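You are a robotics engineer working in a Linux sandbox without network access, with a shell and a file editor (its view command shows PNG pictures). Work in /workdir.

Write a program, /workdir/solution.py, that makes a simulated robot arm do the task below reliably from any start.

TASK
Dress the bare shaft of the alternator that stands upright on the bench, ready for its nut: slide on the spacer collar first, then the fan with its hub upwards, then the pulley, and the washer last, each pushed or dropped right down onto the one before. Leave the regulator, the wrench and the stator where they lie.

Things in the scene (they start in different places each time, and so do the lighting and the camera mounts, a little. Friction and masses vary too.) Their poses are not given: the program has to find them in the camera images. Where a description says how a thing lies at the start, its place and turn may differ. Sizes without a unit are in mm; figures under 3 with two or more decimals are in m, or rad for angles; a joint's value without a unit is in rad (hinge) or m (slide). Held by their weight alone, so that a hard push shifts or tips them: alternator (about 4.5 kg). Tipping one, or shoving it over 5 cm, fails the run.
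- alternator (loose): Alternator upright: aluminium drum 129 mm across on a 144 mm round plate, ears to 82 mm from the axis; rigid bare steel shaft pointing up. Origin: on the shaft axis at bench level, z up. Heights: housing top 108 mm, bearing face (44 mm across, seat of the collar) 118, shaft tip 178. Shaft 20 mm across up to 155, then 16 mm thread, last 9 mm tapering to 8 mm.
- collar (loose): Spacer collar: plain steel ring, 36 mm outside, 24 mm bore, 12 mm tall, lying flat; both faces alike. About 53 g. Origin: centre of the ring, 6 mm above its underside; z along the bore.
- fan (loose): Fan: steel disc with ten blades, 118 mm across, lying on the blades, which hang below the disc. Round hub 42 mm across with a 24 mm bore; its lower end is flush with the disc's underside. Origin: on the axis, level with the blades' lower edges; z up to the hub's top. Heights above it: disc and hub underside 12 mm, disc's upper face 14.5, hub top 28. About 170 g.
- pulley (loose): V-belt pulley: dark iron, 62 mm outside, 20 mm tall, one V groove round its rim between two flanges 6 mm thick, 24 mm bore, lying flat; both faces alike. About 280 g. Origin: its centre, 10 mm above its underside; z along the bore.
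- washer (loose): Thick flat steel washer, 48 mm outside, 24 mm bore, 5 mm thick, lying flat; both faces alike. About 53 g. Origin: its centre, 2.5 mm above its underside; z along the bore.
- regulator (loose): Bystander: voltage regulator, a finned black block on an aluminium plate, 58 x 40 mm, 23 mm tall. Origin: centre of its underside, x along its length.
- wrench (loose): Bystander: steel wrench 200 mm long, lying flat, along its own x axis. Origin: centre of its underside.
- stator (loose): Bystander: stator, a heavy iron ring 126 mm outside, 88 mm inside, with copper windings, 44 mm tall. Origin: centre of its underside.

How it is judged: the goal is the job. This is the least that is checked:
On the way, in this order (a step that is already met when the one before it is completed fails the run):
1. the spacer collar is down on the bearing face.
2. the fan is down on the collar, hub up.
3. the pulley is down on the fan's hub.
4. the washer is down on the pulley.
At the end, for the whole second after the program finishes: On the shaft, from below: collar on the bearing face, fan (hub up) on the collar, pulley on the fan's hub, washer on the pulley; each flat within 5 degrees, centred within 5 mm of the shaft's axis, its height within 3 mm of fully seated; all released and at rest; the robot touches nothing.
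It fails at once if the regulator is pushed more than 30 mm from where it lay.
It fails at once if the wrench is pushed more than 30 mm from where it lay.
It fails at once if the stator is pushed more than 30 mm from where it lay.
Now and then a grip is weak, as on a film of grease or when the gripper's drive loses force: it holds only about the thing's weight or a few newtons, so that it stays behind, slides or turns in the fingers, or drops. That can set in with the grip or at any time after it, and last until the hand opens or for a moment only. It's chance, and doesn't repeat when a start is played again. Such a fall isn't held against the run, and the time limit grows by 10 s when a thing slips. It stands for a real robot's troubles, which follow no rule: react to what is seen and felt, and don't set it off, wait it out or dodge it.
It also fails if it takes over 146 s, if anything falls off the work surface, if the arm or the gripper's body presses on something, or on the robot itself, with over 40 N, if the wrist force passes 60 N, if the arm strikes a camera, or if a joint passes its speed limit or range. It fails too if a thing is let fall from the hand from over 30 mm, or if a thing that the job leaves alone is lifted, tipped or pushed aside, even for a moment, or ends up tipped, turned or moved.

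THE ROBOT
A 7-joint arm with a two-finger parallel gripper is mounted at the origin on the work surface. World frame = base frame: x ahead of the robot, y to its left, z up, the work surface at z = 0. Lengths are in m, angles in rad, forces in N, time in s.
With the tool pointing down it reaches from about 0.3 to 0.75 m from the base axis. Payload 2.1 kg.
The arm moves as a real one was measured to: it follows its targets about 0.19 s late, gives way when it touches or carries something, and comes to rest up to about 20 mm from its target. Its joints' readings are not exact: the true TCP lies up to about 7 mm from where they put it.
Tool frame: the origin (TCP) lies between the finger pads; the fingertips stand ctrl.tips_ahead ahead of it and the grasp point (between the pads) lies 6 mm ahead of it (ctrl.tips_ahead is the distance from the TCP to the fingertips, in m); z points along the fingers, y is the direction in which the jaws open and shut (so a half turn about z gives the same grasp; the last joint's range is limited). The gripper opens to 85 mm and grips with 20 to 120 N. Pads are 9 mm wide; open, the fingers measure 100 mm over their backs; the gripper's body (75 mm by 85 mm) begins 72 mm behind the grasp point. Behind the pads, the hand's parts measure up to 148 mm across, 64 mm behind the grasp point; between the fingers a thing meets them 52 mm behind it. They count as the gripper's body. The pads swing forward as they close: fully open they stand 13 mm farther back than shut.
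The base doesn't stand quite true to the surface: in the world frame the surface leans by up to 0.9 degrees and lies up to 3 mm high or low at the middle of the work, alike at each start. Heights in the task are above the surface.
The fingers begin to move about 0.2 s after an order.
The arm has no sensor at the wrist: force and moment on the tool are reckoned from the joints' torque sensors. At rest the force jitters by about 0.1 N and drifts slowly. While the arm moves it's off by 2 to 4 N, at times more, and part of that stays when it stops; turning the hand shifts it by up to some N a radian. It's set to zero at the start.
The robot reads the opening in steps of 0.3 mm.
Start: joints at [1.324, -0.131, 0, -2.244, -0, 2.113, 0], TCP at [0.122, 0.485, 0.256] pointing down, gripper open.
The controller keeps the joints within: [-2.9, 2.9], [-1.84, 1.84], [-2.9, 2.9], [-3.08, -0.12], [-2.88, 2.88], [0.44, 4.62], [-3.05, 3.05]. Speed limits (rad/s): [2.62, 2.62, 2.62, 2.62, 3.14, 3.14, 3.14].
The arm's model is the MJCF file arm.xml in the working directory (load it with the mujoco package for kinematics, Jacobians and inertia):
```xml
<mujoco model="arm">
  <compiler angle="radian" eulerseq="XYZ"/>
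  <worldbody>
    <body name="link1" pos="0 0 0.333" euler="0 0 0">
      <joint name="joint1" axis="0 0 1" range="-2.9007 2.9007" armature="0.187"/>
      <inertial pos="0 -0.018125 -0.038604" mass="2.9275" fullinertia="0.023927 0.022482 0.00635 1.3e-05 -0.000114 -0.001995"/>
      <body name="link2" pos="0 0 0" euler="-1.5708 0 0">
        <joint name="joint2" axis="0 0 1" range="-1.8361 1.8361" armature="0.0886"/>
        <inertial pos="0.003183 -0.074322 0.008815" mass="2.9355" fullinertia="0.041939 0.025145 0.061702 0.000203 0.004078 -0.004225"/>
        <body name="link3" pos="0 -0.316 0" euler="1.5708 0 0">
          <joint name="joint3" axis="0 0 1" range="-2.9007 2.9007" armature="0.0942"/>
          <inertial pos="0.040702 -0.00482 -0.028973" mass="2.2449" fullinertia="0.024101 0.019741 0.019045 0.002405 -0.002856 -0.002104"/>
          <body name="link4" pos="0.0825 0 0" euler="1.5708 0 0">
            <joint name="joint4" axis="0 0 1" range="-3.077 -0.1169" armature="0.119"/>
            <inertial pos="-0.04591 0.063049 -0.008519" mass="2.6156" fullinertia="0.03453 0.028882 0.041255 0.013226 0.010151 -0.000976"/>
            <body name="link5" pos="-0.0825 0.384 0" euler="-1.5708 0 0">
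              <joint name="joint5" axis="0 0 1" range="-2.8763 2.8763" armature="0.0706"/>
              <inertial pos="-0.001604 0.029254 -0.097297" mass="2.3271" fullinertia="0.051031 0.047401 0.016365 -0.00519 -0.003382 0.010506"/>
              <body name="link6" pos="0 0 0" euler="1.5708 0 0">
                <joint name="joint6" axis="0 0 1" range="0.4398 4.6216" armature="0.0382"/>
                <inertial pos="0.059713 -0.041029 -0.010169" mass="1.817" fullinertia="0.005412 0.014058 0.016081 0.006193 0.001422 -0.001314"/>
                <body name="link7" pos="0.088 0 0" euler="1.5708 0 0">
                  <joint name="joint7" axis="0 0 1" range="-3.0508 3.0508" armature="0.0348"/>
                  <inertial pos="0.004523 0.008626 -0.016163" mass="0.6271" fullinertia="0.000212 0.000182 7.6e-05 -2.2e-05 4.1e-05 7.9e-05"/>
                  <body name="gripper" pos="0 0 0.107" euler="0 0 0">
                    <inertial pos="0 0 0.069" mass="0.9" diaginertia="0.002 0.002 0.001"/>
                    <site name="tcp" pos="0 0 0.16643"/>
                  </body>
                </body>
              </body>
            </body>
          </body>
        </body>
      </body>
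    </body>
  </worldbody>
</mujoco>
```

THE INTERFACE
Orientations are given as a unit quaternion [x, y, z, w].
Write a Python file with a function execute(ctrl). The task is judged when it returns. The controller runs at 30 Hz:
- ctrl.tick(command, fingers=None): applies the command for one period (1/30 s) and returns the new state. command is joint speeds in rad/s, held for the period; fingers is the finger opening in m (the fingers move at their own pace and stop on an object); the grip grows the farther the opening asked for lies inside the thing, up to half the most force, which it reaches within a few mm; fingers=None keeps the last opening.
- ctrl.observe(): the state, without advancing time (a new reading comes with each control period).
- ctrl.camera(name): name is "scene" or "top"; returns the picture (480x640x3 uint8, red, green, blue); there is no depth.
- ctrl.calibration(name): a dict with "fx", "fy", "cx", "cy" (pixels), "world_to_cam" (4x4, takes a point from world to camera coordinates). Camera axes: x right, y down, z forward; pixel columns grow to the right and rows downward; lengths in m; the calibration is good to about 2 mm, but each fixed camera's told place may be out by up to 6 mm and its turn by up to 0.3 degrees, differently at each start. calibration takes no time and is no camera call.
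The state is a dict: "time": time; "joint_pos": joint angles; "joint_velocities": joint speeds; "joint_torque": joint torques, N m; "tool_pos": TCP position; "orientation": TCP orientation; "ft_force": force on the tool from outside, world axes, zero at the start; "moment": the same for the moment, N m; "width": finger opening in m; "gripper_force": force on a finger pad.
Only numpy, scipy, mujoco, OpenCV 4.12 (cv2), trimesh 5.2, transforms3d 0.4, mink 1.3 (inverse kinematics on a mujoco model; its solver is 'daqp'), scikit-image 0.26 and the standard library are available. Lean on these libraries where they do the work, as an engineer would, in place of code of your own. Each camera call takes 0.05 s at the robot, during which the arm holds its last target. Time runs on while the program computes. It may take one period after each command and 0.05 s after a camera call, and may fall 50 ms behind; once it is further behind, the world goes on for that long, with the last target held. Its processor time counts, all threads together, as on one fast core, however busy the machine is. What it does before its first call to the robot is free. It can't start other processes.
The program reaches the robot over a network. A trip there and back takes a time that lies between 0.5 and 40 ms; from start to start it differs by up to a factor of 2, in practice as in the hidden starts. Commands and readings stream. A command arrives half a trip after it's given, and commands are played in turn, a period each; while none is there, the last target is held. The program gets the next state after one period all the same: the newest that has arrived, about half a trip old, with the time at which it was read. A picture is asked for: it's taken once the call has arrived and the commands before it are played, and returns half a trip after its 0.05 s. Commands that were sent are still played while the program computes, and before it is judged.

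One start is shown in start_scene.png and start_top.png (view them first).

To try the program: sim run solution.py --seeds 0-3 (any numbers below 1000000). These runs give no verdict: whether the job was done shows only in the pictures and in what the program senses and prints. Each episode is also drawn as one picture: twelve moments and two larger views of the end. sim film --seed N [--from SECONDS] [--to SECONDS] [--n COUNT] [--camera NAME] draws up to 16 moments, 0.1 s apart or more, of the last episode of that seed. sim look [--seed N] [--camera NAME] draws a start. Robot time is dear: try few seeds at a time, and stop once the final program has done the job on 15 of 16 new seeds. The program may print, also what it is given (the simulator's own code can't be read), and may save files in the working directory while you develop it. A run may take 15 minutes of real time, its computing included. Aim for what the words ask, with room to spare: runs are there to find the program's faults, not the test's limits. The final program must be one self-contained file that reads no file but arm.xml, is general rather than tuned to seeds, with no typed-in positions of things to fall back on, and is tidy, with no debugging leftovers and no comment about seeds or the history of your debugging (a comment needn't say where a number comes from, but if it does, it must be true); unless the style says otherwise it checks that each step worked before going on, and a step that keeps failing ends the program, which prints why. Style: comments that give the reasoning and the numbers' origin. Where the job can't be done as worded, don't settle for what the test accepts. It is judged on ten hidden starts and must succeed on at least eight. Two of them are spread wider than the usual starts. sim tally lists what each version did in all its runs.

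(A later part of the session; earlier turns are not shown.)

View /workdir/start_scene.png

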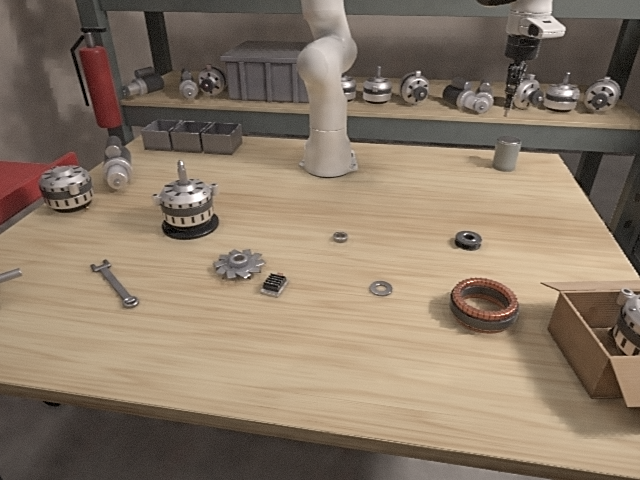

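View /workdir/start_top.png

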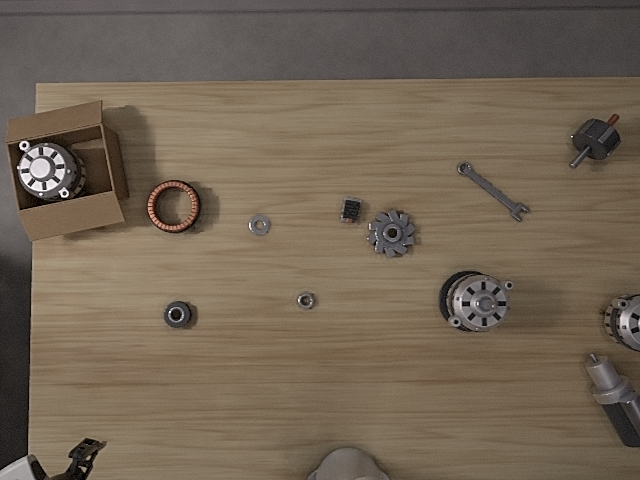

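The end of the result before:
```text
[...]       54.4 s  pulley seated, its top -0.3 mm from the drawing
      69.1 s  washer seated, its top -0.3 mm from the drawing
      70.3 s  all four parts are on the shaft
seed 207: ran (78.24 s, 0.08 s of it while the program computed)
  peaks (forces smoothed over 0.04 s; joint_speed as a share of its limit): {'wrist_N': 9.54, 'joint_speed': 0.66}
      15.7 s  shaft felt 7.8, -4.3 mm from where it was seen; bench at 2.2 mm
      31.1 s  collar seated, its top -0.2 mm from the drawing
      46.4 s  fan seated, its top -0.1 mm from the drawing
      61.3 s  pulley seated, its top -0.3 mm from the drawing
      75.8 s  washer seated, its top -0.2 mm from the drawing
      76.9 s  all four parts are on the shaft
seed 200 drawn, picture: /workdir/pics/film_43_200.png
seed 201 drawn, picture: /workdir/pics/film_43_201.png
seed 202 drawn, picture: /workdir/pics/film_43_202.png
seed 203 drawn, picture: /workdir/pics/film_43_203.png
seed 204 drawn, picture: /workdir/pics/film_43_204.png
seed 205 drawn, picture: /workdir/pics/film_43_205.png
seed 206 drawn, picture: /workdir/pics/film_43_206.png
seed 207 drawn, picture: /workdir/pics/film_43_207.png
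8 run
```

```bash
cd /workdir; sim run solution.py --seeds 208-215 | tee data/f2.txt | grep -v -e 'printed:' -e drawn; cat > dev/m.py <<'E'
import cv2,glob,numpy as np
T=[];S=[]
for s in range(200,216):
    im=cv2.imread(glob.glob(f'pics/film_*_{s}.png')[0]);a=cv2.resize(im[:225,:300],(600,450))[130:350,40:560];b=im[675:,600:][130-40:350,40:560]
    cv2.putText(b,str(s),(5,20),0,.7,(0,255,255),2);S.append(b);T.append(np.clip(cv2.absdiff(a,cv2.resize(im[450:675,900:],(600,450))[130:350,40:560]).astype(int)*3,0,255).astype(np.uint8))
for n,X in(('s',S),('t',T)):cv2.imwrite(f'pics/{n}.png',np.vstack([np.hstack(X[i:i+4]) for i in range(0,16,4)]))
E
python dev/m.py
```

View /workdir/pics/s.png

View /workdir/pics/t.png

```text
seed 208: ran (69.58 s, 0.08 s of it while the program computed)
  peaks (forces smoothed over 0.04 s; joint_speed as a share of its limit): {'wrist_N': 10.57, 'joint_speed': 0.66}
      10.2 s  shaft felt 5.5, 0.7 mm from where it was seen; bench at -0.3 mm
      24.4 s  collar seated, its top -0.1 mm from the drawing
      38.6 s  fan seated, its top -0.2 mm from the drawing
      54.1 s  pulley seated, its top -0.3 mm from the drawing
      67.1 s  washer seated, its top -0.2 mm from the drawing
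      68.3 s  all four parts are on the shaft
seed 209: ran (70.71 s, 0.09 s of it while the program computed)
  peaks (forces smoothed over 0.04 s; joint_speed as a share of its limit): {'wrist_N': 9.72, 'joint_speed': 0.66}
      10.0 s  shaft felt 4.5, 6.7 mm from where it was seen; bench at -0.2 mm
      25.1 s  collar seated, its top -0.2 mm from the drawing
      39.7 s  fan seated, its top -0.4 mm from the drawing
      55.4 s  pulley seated, its top -0.1 mm from the drawing
      68.3 s  washer seated, its top -0.4 mm from the drawing
      69.4 s  all four parts are on the shaft
seed 210: ran (73.01 s, 0.12 s of it while the program computed)
  peaks (forces smoothed over 0.04 s; joint_speed as a share of its limit): {'wrist_N': 10.55, 'joint_speed': 0.66}
      10.2 s  shaft felt 5.8, 10.0 mm from where it was seen; bench at -0.1 mm
      26.4 s  collar seated, its top -0.0 mm from the drawing
      43.1 s  fan seated, its top -0.2 mm from the drawing
      57.3 s  pulley seated, its top +0.0 mm from the drawing
      70.6 s  washer seated, its top -0.2 mm from the drawing
      71.7 s  all four parts are on the shaft
seed 211: ran (75.39 s, 0.13 s of it while the program computed)
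  peaks (forces smoothed over 0.04 s; joint_speed as a share of its limit): {'wrist_N': 9.2, 'joint_speed': 0.66}
      15.2 s  shaft felt 10.6, 0.7 mm from where it was seen; bench at 1.9 mm
      30.7 s  collar seated, its top +0.1 mm from the drawing
      44.7 s  fan seated, its top -0.0 mm from the drawing
      59.1 s  pulley seated, its top -0.2 mm from the drawing
      73.0 s  washer seated, its top -0.0 mm from the drawing
      74.1 s  all four parts are on the shaft
seed 212: ran (72.05 s, 0.09 s of it while the program computed)
  peaks (forces smoothed over 0.04 s; joint_speed as a share of its limit): {'wrist_N': 9.54, 'joint_speed': 0.66}
      11.2 s  shaft felt 1.9, -1.7 mm from where it was seen; bench at 2.1 mm
      26.7 s  collar seated, its top -0.5 mm from the drawing
      41.8 s  fan seated, its top -0.3 mm from the drawing
      56.0 s  pulley seated, its top -0.5 mm from the drawing
      69.6 s  washer seated, its top -0.4 mm from the drawing
      70.7 s  all four parts are on the shaft
seed 213: ran (80.63 s, 0.1 s of it while the program computed)
  peaks (forces smoothed over 0.04 s; joint_speed as a share of its limit): {'wrist_N': 10.86, 'joint_speed': 0.66}
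      15.9 s  shaft felt 5.5, -8.2 mm from where it was seen; bench at -0.4 mm
      20.9 s  moving the collar to a clear spot
      34.3 s  collar seated, its top -0.3 mm from the drawing
      50.3 s  fan seated, its top -0.1 mm from the drawing
      65.2 s  pulley seated, its top +0.1 mm from the drawing
      78.2 s  washer seated, its top -0.3 mm from the drawing
      79.3 s  all four parts are on the shaft
seed 214: ran (73.56 s, 0.08 s of it while the program computed)
  peaks (forces smoothed over 0.04 s; joint_speed as a share of its limit): {'wrist_N': 9.79, 'joint_speed': 0.66}
      14.8 s  shaft felt 7.9, -0.3 mm from where it was seen; bench at 0.3 mm
      22.8 s  weak grip on the collar (17 N)
      29.8 s  collar seated, its top +0.2 mm from the drawing
      44.3 s  fan seated, its top -0.2 mm from the drawing
      58.6 s  pulley seated, its top -0.2 mm from the drawing
      71.1 s  washer seated, its top +0.2 mm from the drawing
      72.2 s  all four parts are on the shaft
seed 215: ran (73.59 s, 0.07 s of it while the program computed)
  peaks (forces smoothed over 0.04 s; joint_speed as a share of its limit): {'wrist_N': 9.9, 'joint_speed': 0.66}
      14.7 s  shaft felt 5.0, -4.3 mm from where it was seen; bench at -0.0 mm
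      28.5 s  collar seated, its top +0.1 mm from the drawing
      44.0 s  fan seated, its top -0.2 mm from the drawing
      58.3 s  pulley seated, its top -0.1 mm from the drawing
      71.2 s  washer seated, its top +0.0 mm from the drawing
      72.3 s  all four parts are on the shaft
8 run
```

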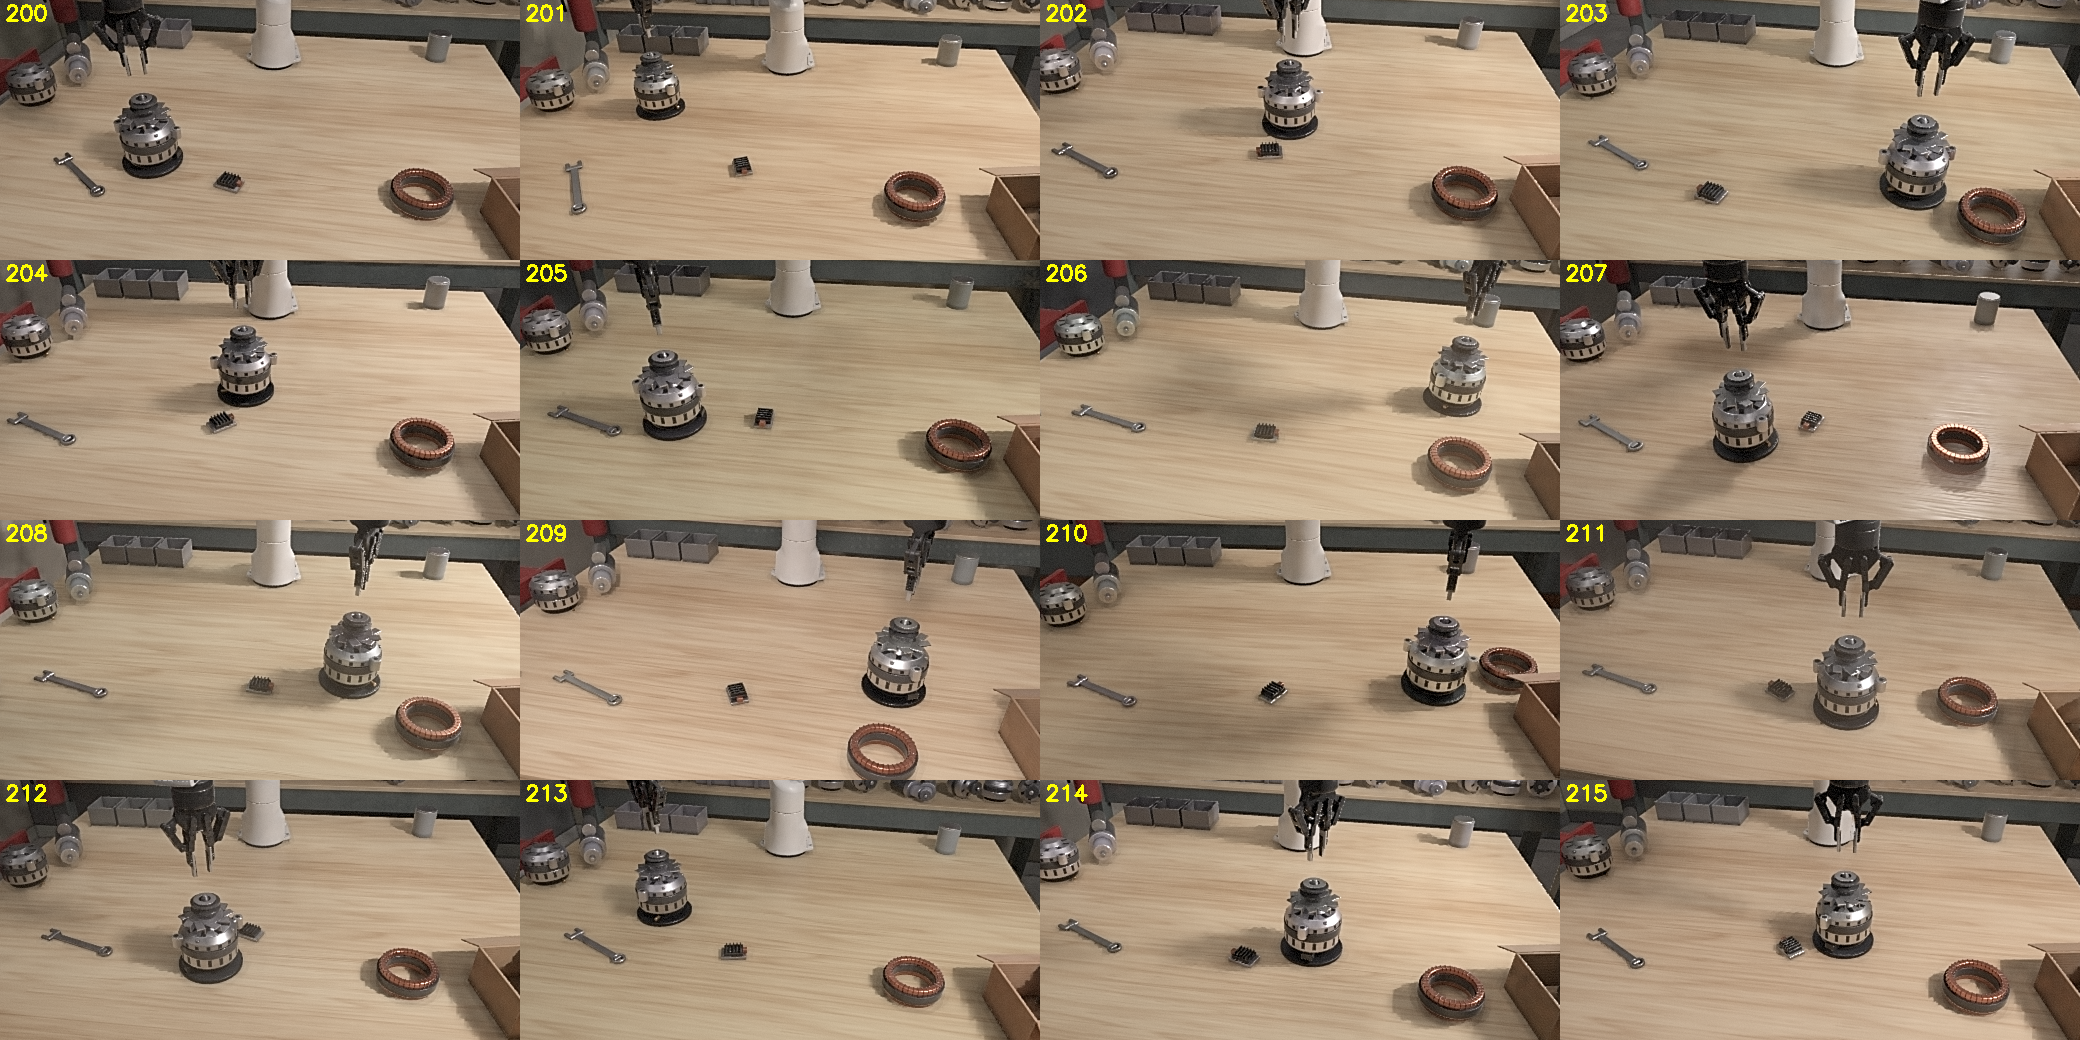

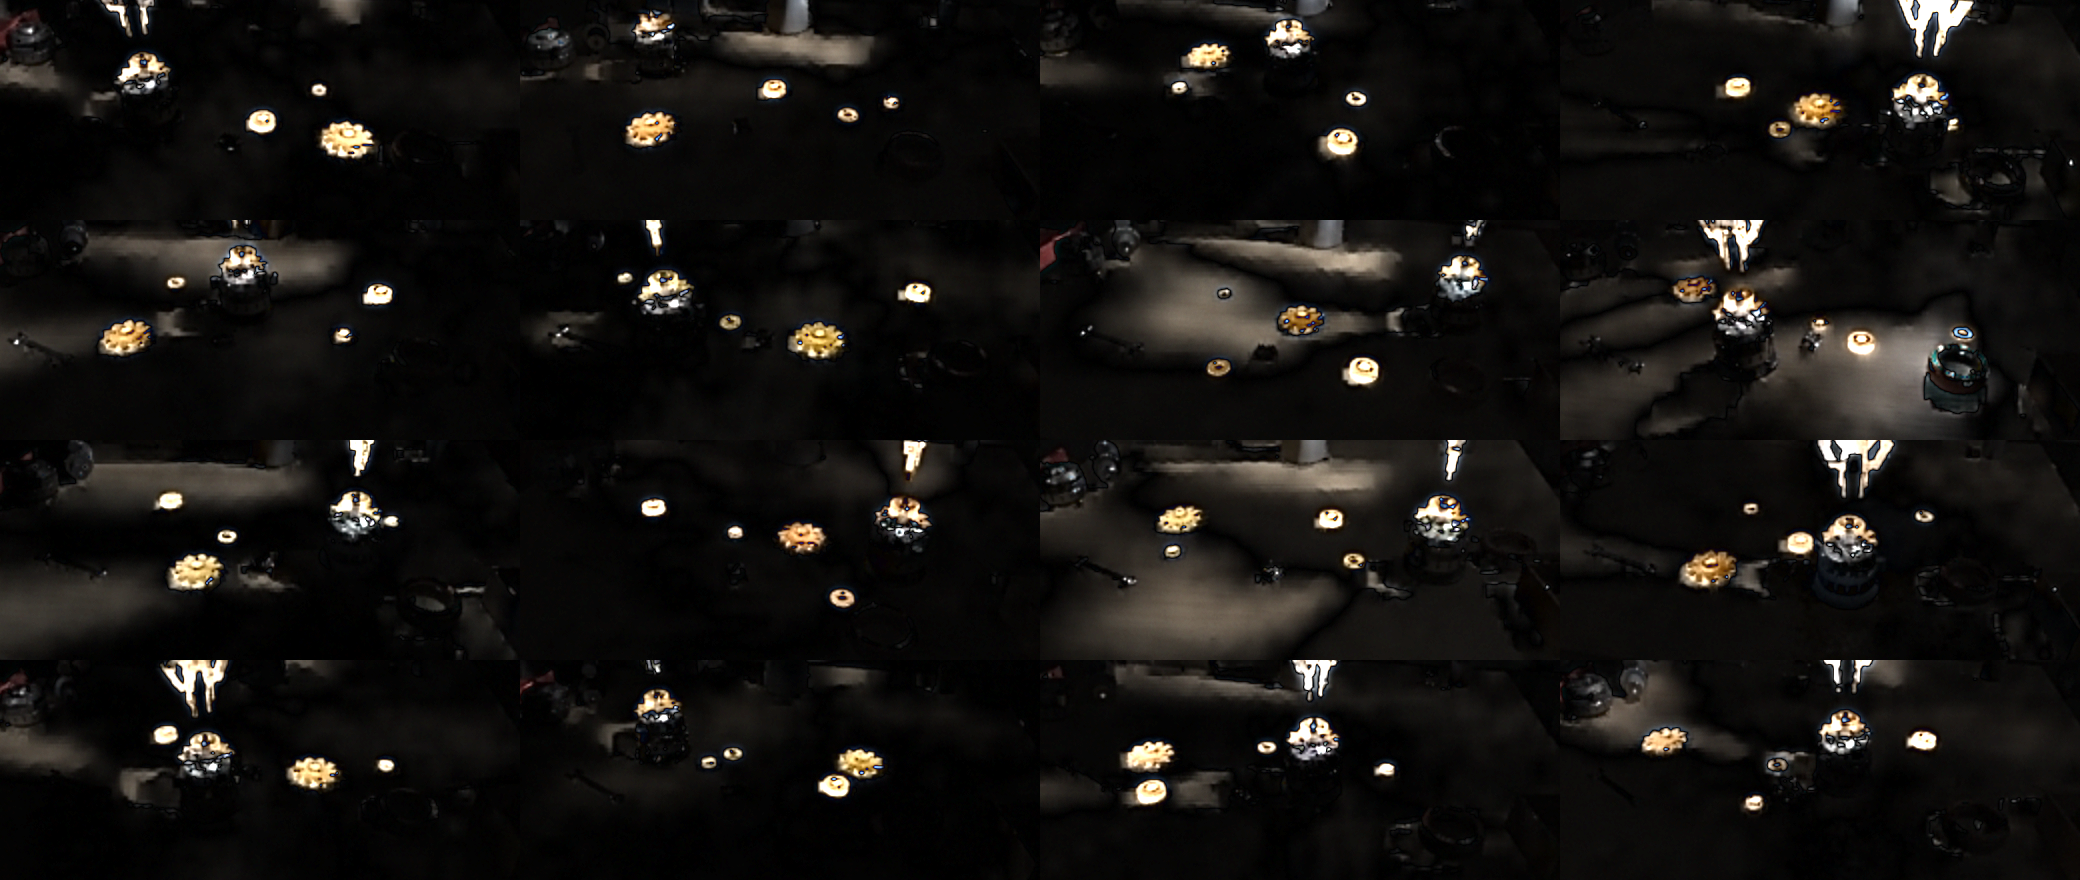

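```bash
cd /workdir; sim film --seed 207 --from 0 --to 78 --n 4 --camera top; sim tally | tail -20; md5sum solution.py; sed -n 1,260p solution.py; grep -n -i -E "seed|debug|pickle" solution.py
```

View /workdir/pics/film_43_207.png

```text
picture: /workdir/pics/part_3_207.png
versions 1-1: 9 runs
version 2, dev/e1.py: 1 runs, on seeds 2; peak wrist force 22 N, highest fall 0 mm, largest shift of a thing to be left alone 0 mm
version 3, dev/e2.py: 1 runs, on seeds 2; peak wrist force 3 N, highest fall 0 mm, largest shift of a thing to be left alone 0 mm
version 4, dev/run.py: 1 runs, on seeds 2; peak wrist force 0 N, highest fall 0 mm, largest shift of a thing to be left alone 0 mm
version 5, dev/run.py: 1 runs, on seeds 2; peak wrist force 10 N, highest fall 0 mm, largest shift of a thing to be left alone 0 mm
version 6, dev/run.py: 1 runs, on seeds 2; peak wrist force 10 N, highest fall 0 mm, largest shift of a thing to be left alone 0 mm
version 7, dev/run.py: 4 runs, on seeds 1,4-5,9; peak wrist force 12 N, highest fall 0 mm, largest shift of a thing to be left alone 0 mm
version 8, dev/run.py: 8 runs, on seeds 10-17; peak wrist force 10 N, highest fall 0 mm, largest shift of a thing to be left alone 0 mm
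version 9, dev/run.py: 3 runs, on seeds 10-12; peak wrist force 11 N, highest fall 135 mm, largest shift of a thing to be left alone 5 mm
version 10, dev/run.py: 1 runs, on seeds 16; peak wrist force 13 N, highest fall 0 mm, largest shift of a thing to be left alone 0 mm
version 11, dev/run.py: 2 runs, on seeds 13,15; peak wrist force 10 N, highest fall 57 mm, largest shift of a thing to be left alone 0 mm
version 12, dev/run.py: 3 runs, on seeds 4,8,17; peak wrist force 12 N, highest fall 0 mm, largest shift of a thing to be left alone 0 mm
version 13, solution.py as it stands: 16 runs, on seeds 200-215; peak wrist force 11 N, highest fall 23 mm, largest shift of a thing to be left alone 0 mm
434212d23809d20d7372bd5c32906796  solution.py
"""Dress an alternator's shaft with collar, fan, pulley and washer.

The bores clear the shaft by 2 mm, while camera and arm may disagree by over
10 mm. So the top camera only says roughly where things are, and the precision
comes from touch, in the arm's own coordinates:

1. The jaws close on the bare shaft from two sides and the fingertips touch the
   bearing face. That gives the shaft's place, and the camera's offset with it.
2. Each part is pinched, then gripped a quarter turn further on. The two
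   closings centre it in the hand.
3. It is lowered down the shaft until it meets its seat, and released.
4. The fingertips press on its top face. That pushes it home, and the height at
   which they stop shows whether it is there and seated.

Lengths are in m, angles in rad, forces in N. Sizes of things and of the hand are
from the task's description unless a comment says otherwise.
"""
from collections import deque
from dataclasses import dataclass

import cv2
import mujoco
import numpy as np
from scipy.ndimage import distance_transform_edt
from scipy.spatial import cKDTree
from scipy.spatial.transform import Rotation

DT = 1 / 30
UP = np.array([0.0, 0.0, 1.0])

# The alternator; heights are above the bench.
HOUSING_TOP, BEARING_FACE, SHOULDER, SHAFT_TIP = 0.108, 0.118, 0.155, 0.178
DRUM_RADIUS, PLATE_RADIUS, EAR_REACH = 0.0645, 0.072, 0.082
EAR_CENTRE, EAR_HEIGHT = 0.071, 0.095     # estimated from pictures
SHAFT_DIAMETER, BORE = 0.020, 0.024


@dataclass(frozen=True)
class Part:
    """A part to fit. Heights are above the face that it lies on, except `seat`."""
    name: str
    radius: float   # outside
    height: float
    rim: float      # height of the outline that the top camera sees
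    grip: float     # diameter at which the jaws hold it
    ledge: float    # height of what lies under the fingertips there
    skirt: float    # height of the bore's lower end
    seat: float     # height above the bench of that face when the part is fitted


# Each seat is the top of the part before. The fan is held by its hub, over its
# disc; its blades hang 12 mm below the hub, which rests on the 12 mm collar.
PARTS = (
    Part("collar", 0.018, 0.012, 0.009, 0.036, 0.0, 0.0, 0.118),
    Part("fan", 0.059, 0.028, 0.013, 0.042, 0.0145, 0.012, 0.118),
    Part("pulley", 0.031, 0.020, 0.017, 0.062, 0.0, 0.0, 0.146),
    Part("washer", 0.024, 0.005, 0.004, 0.048, 0.0, 0.0, 0.166),
)


class StepFailed(Exception):
    """A step did not work, but may on another try."""


class GiveUp(Exception):
    """The job cannot be finished."""


def heading(angle):
    return np.array([np.cos(angle), np.sin(angle)])


def azimuth(xy):
    return np.arctan2(xy[1], xy[0])


# ---------------------------------------------------------------- seeing

CELL = 0.002    # plan views have about the top camera's own 2.4 mm per pixel
PLAN = np.stack(np.meshgrid(np.arange(0.10, 0.90, CELL), np.arange(-0.62, 0.62, CELL),
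                            indexing="ij"), axis=-1)
# Where to search: the arm's reach (0.3 to 0.75 m) and a little more, short of the
# spare alternators at the bench's two ends.
IN_REACH = ((np.abs(np.linalg.norm(PLAN, axis=-1) - 0.525) < 0.26)
            & (np.abs(PLAN[..., 1]) < 0.55))


def polar_kernel(radius):
    """Distance and bearing of each cell of a square kernel from its middle."""
    n = int(np.ceil(radius / CELL))
    x, y = np.mgrid[-n:n + 1, -n:n + 1] * CELL
    return np.hypot(x, y), np.arctan2(y, x)


def correlate(plan, kernel):
    return cv2.filter2D(plan, -1, kernel.astype(np.float32))


def peak(score, allowed):
    """Place and value of the highest allowed score, refined by a parabola."""
    inner = np.where(allowed, score, -np.inf)[1:-1, 1:-1]
    i, j = np.add(np.unravel_index(np.argmax(inner), inner.shape), 1)
    shift = [np.clip((c - a) / max(2 * (2 * b - a - c), 1e-9), -0.5, 0.5)
             for a, b, c in (score[i - 1:i + 2, j], score[i, j - 1:j + 2])]
    return PLAN[i, j] + CELL * np.array(shift), float(score[i, j])


def within(centre, radius):
    return np.hypot(*np.moveaxis(PLAN - centre, -1, 0)) < radius


class TopView:
    """The top camera's picture of the bench; places are in the camera's told frame."""

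    def __init__(self, ctrl):
        self.calibration = ctrl.calibration("top")
        # The mean of three frames has less of the sensor's noise.
        rgb = np.mean([ctrl.camera("top") for _ in range(3)], axis=0, dtype=np.float32)
        log = np.log(cv2.GaussianBlur(rgb, (0, 0), 0.7) + 6)
        self.light = log.mean(axis=2)
        # Ratios of colours hardly change in shadow, and taken against the wood around
        # them they don't depend on the lamps' tint either. Bare metal is less yellow than
        # wood and covers over 1 % of the bench, so `grey` runs from 0 (wood) to 1 (metal).
        pale = -self._against_wood(0.6 * log[..., 0] + 0.4 * log[..., 1] - log[..., 2])
        metal = np.percentile(self.sample(pale, PLAN, 0.0)[IN_REACH], 99)
        self.grey = np.clip(pale / np.float32(metal), 0, 1)
        self.red = self._against_wood(log[..., 0] - log[..., 1])

    @staticmethod
    def _against_wood(channel):
        """Take off the median over some 35 cm, in which the bench outweighs what lies on it."""
        small = np.clip((channel[::4, ::4] + 0.5) * 128, 0, 255).astype(np.uint8)
        wood = cv2.medianBlur(small, 37).astype(np.float32) / 128 - 0.5
        return channel - cv2.resize(wood, channel.shape[::-1])

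    def sample(self, channel, xy, z):
        """A channel's values at a grid of places on the level z."""
        c = self.calibration
        pose = np.asarray(c["world_to_cam"], np.float32)
        p = xy.astype(np.float32) @ pose[:3, :2].T + (pose[:3, 2] * np.float32(z) + pose[:3, 3])
        u = np.float32(c["fx"]) * p[..., 0] / p[..., 2] + np.float32(c["cx"])
        v = np.float32(c["fy"]) * p[..., 1] / p[..., 2] + np.float32(c["cy"])
        return cv2.remap(channel, u, v, cv2.INTER_LINEAR, borderMode=cv2.BORDER_REPLICATE)

    def find_alternator(self):
        """The shaft's place, from the eight dark vents around it in the housing's top."""
        # In the pictures the vents lie about 36 mm from the axis. The eighth harmonic
        # around that circle finds them however the housing is turned; it scores about 0.25.
        r, bearing = polar_kernel(0.048)
        band = np.exp(-((r - 0.036) / 0.008) ** 4)
        wave = band * np.exp(8j * bearing) / band.sum()
        light = self.sample(self.light, PLAN, HOUSING_TOP)
        vents = np.hypot(correlate(light, wave.real), correlate(light, wave.imag))
        metal = correlate(self.sample(self.grey, PLAN, HOUSING_TOP), (r < 0.048) / np.sum(r < 0.048))
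        xy, score = peak(vents, IN_REACH & (metal > 0.5))
        if score < 0.08:
            raise GiveUp("the alternator is not to be seen")
        return xy

    def find_ears(self, axis):
        """Places of the alternator's two opposite ears, the bright lugs outside its drum."""
        bearings = np.radians(np.arange(0, 360, 4))
        ring = axis + np.multiply.outer(EAR_CENTRE + np.array([0, 0.004, 0.008]), heading(bearings).T)
        lug = self.sample(self.grey * np.exp(self.light), ring, EAR_HEIGHT).mean(axis=0)
        lug = sum(np.roll(lug, k) for k in (-2, -1, 0, 1, 2)).reshape(2, -1).min(axis=0)
        return axis + np.outer([EAR_CENTRE, -EAR_CENTRE], heading(bearings[np.argmax(lug)]))

    def match(self, part):
        """How well a ring of the part's size fits at each place, from -1 to 1."""
        r, _ = polar_kernel(part.radius + 0.012)
        window = (r < part.radius + 0.012) / np.sum(r < part.radius + 0.012)
        # The gaps between the fan's blades make it look some 4 mm smaller.
        outside = part.radius - (0.004 if part.name == "fan" else 0.0)
        ring = cv2.GaussianBlur(((r > BORE / 2) & (r < outside)).astype(float), (0, 0), 1.2)
        ring -= np.sum(ring * window)
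        grey = self.sample(self.grey, PLAN, part.rim)
        # The small added variance keeps the wood's faint grain from scoring.
        variance = correlate(grey * grey, window) - correlate(grey, window) ** 2 + 0.05 ** 2
        return correlate(grey, ring * window) / np.sqrt(variance * np.sum(ring ** 2 * window))

    def find_parts(self, parts, allowed):
        """Places of those parts that are seen. The best match claims its spot first."""
        scores = {part: self.match(part) for part in parts}
        found = {}
        while scores:
            best = {part: peak(score, allowed) for part, score in scores.items()}
            part = max(best, key=lambda p: best[p][1])
            xy, score = best[part]
            if score < 0.65:    # in sample pictures parts scored over 0.8, other things up to 0.6
                break
            found[part] = xy
            allowed = allowed & ~within(xy, part.radius + 0.008)
            del scores[part]
        return found

    def heights(self):
        """A plan of how tall things may be. A grey thing counts as 28 mm, like the fan,
        which is the tallest of the small ones, and copper as the stator's 44 mm."""
        speck = np.ones((2, 2), np.uint8)
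        grey = (self.sample(self.grey, PLAN, 0.012) > 0.4).astype(np.uint8)
        copper = (self.sample(self.red, PLAN, 0.035) > 0.14).astype(np.uint8)
        grey = cv2.morphologyEx(grey, cv2.MORPH_OPEN, speck)
        # The stator's dark iron stands a few mm outside its windings.
        copper = cv2.dilate(cv2.morphologyEx(copper, cv2.MORPH_OPEN, speck), np.ones((5, 5), np.uint8))
        return np.maximum(0.028 * grey, 0.044 * copper)


# ---------------------------------------------------------------- moving

# The arm is a soft spring and damper about its joint targets, with dry friction in
# the joints. These numbers were fitted to recordings of it moving freely.
JOINT_SPRING = np.diag([40, 30, 50, 25, 35, 25, 10])            # N m/rad
JOINT_DAMPER = np.diag([5.2, 6.3, 6.5, 5.4, 3.4, 2.2, 1.1])     # N m s/rad
FLANGE_SPRING = np.diag([380] * 3 + [17] * 3)                   # N/m, N m/rad
FLANGE_DAMPER = np.diag([34] * 3 + [2.3] * 3)                   # N s/m, N m s/rad
FRICTION = np.array([0.75, 0.93, 0.76, 0.70, 0.90, 0.77, 0.35])  # N m
SAG = np.array([0, -1.37, 0, 0.86, 0, 0.10, 0])                 # N m, weight left uncarried
START_JOINTS = np.array([1.324, -0.131, 0, -2.244, 0, 2.113, 0])
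SPEED_LIMIT = np.array([2.62] * 4 + [3.14] * 3)
FULLY_OPEN = 0.085
FINGER_FLEX = 0.0032 / 60   # m/N: at 60 N the 20 mm shaft reads as 16.8 mm


def swing(width):
    """How far the fingertips stand back from where they are when shut. The pads ride
    on an arc, here one of 57.5 mm, which gives the stated 13 mm when fully open."""
    return 0.0572 - np.sqrt(0.0575 ** 2 - (width / 2 - 0.0055) ** 2)


def ease(u):
    """Minimum-jerk progress; its peak speed is 1.875 and its peak jerk 60."""
    u = np.clip(u, 0, 1)
    return u ** 3 * (10 - 15 * u + 6 * u * u)


def duration(distance, turn=0.0):
    """Time for an eased move within 0.55 m/s, 2.1 rad/s of wrist turn (two thirds of
    its limit) and a jerk of 6 m/s^3, which keeps the soft arm's overshoot small."""
    return max(1.875 * distance / 0.55, np.cbrt(60 * distance / 6), 1.875 * abs(turn) / 2.1, 0.2)


class Arm:
    """Keeps the hand pointing down and makes it follow a goal to within about 1 mm.

    Places are those of the point between the shut fingertips, as the joint readings
    put it. `jaw` is the bearing of the line along which the jaws open.
    """

    def __init__(self, ctrl):
        self.ctrl = ctrl
        self.model = mujoco.MjModel.from_xml_path("arm.xml")
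        self.data = mujoco.MjData(self.model)
        self.target = START_JOINTS.copy()
        self.plan = deque([START_JOINTS.copy()] * 6, maxlen=6)     # newest last
        self.integral = np.zeros(7)
        self.goal, rotation, _ = self._kinematics(START_JOINTS)
        self.jaw = azimuth(rotation[:, 0]) + np.pi / 2
        self.opening = FULLY_OPEN
        self.forces = deque(maxlen=6)
        self._read(ctrl.observe())
```

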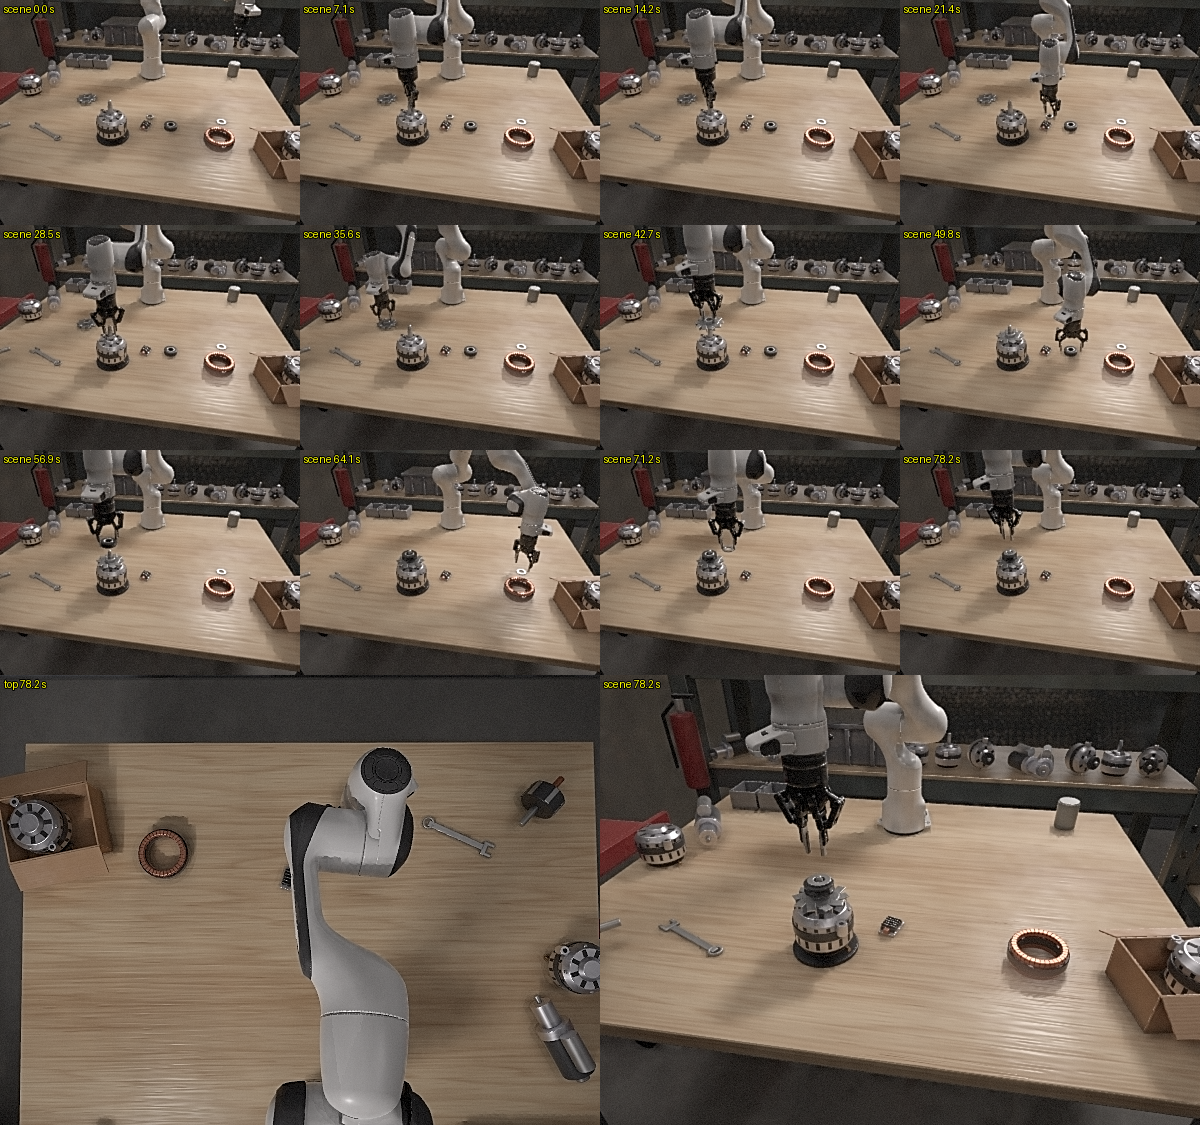

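```bash
cd /workdir; sim film --seed 202 --from 17.9 --to 19.4 --n 16 --camera scene; sim tally --help
```

```text
picture: /workdir/pics/part_4_202.png
usage: sim tally [-h] [program]

positional arguments:
  program

options:
  -h, --help  show this help message and exit
```

View /workdir/pics/part_4_202.png

```bash
cd /workdir; sim tally solution.py
```

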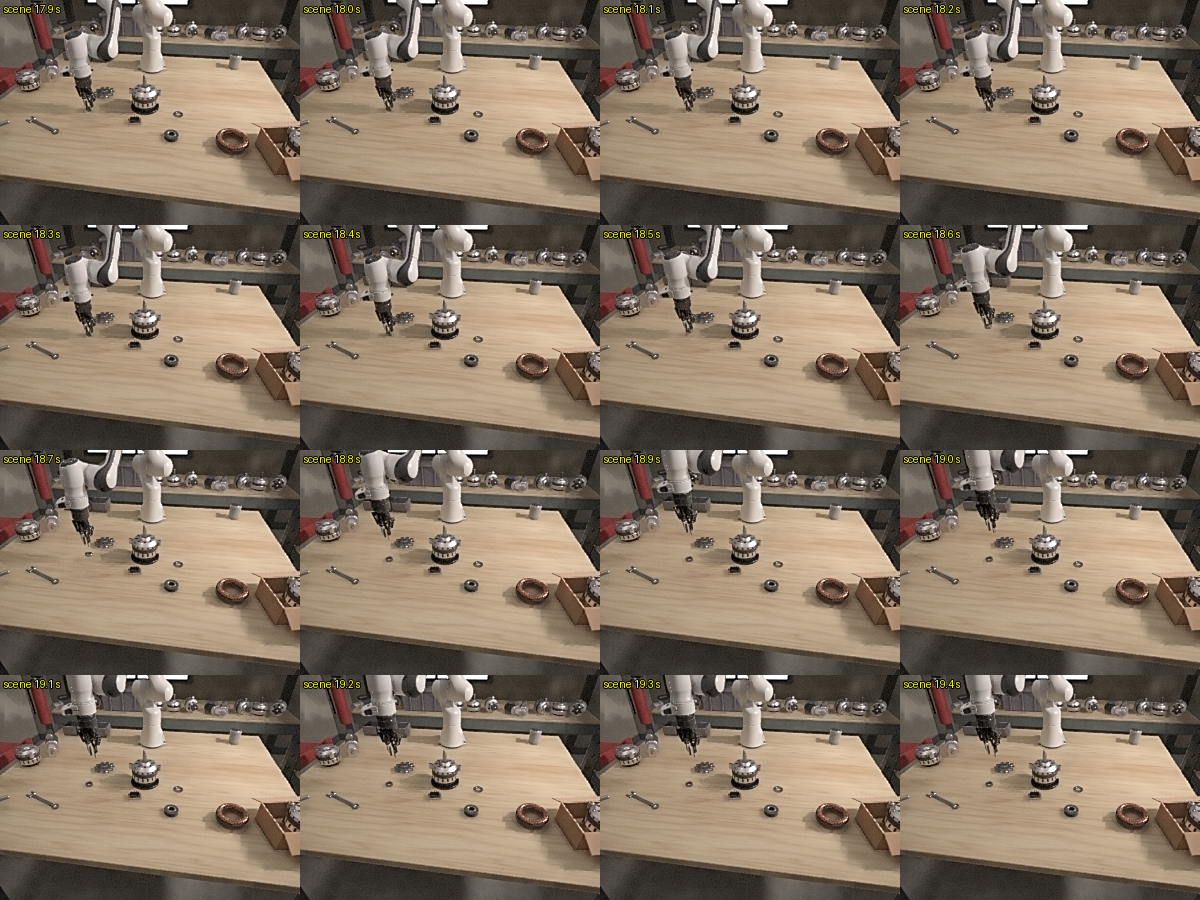

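```text
versions 1-1: 9 runs
version 2, dev/e1.py: 1 runs, on seeds 2; peak wrist force 22 N, highest fall 0 mm, largest shift of a thing to be left alone 0 mm
version 3, dev/e2.py: 1 runs, on seeds 2; peak wrist force 3 N, highest fall 0 mm, largest shift of a thing to be left alone 0 mm
version 4, dev/run.py: 1 runs, on seeds 2; peak wrist force 0 N, highest fall 0 mm, largest shift of a thing to be left alone 0 mm
version 5, dev/run.py: 1 runs, on seeds 2; peak wrist force 10 N, highest fall 0 mm, largest shift of a thing to be left alone 0 mm
version 6, dev/run.py: 1 runs, on seeds 2; peak wrist force 10 N, highest fall 0 mm, largest shift of a thing to be left alone 0 mm
version 7, dev/run.py: 4 runs, on seeds 1,4-5,9; peak wrist force 12 N, highest fall 0 mm, largest shift of a thing to be left alone 0 mm
version 8, dev/run.py: 8 runs, on seeds 10-17; peak wrist force 10 N, highest fall 0 mm, largest shift of a thing to be left alone 0 mm
version 9, dev/run.py: 3 runs, on seeds 10-12; peak wrist force 11 N, highest fall 135 mm, largest shift of a thing to be left alone 5 mm
version 10, dev/run.py: 1 runs, on seeds 16; peak wrist force 13 N, highest fall 0 mm, largest shift of a thing to be left alone 0 mm
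version 11, dev/run.py: 2 runs, on seeds 13,15; peak wrist force 10 N, highest fall 57 mm, largest shift of a thing to be left alone 0 mm
version 12, dev/run.py: 3 runs, on seeds 4,8,17; peak wrist force 12 N, highest fall 0 mm, largest shift of a thing to be left alone 0 mm
version 13, solution.py as it stands: 16 runs, on seeds 200-215; peak wrist force 11 N, highest fall 23 mm, largest shift of a thing to be left alone 0 mm
```

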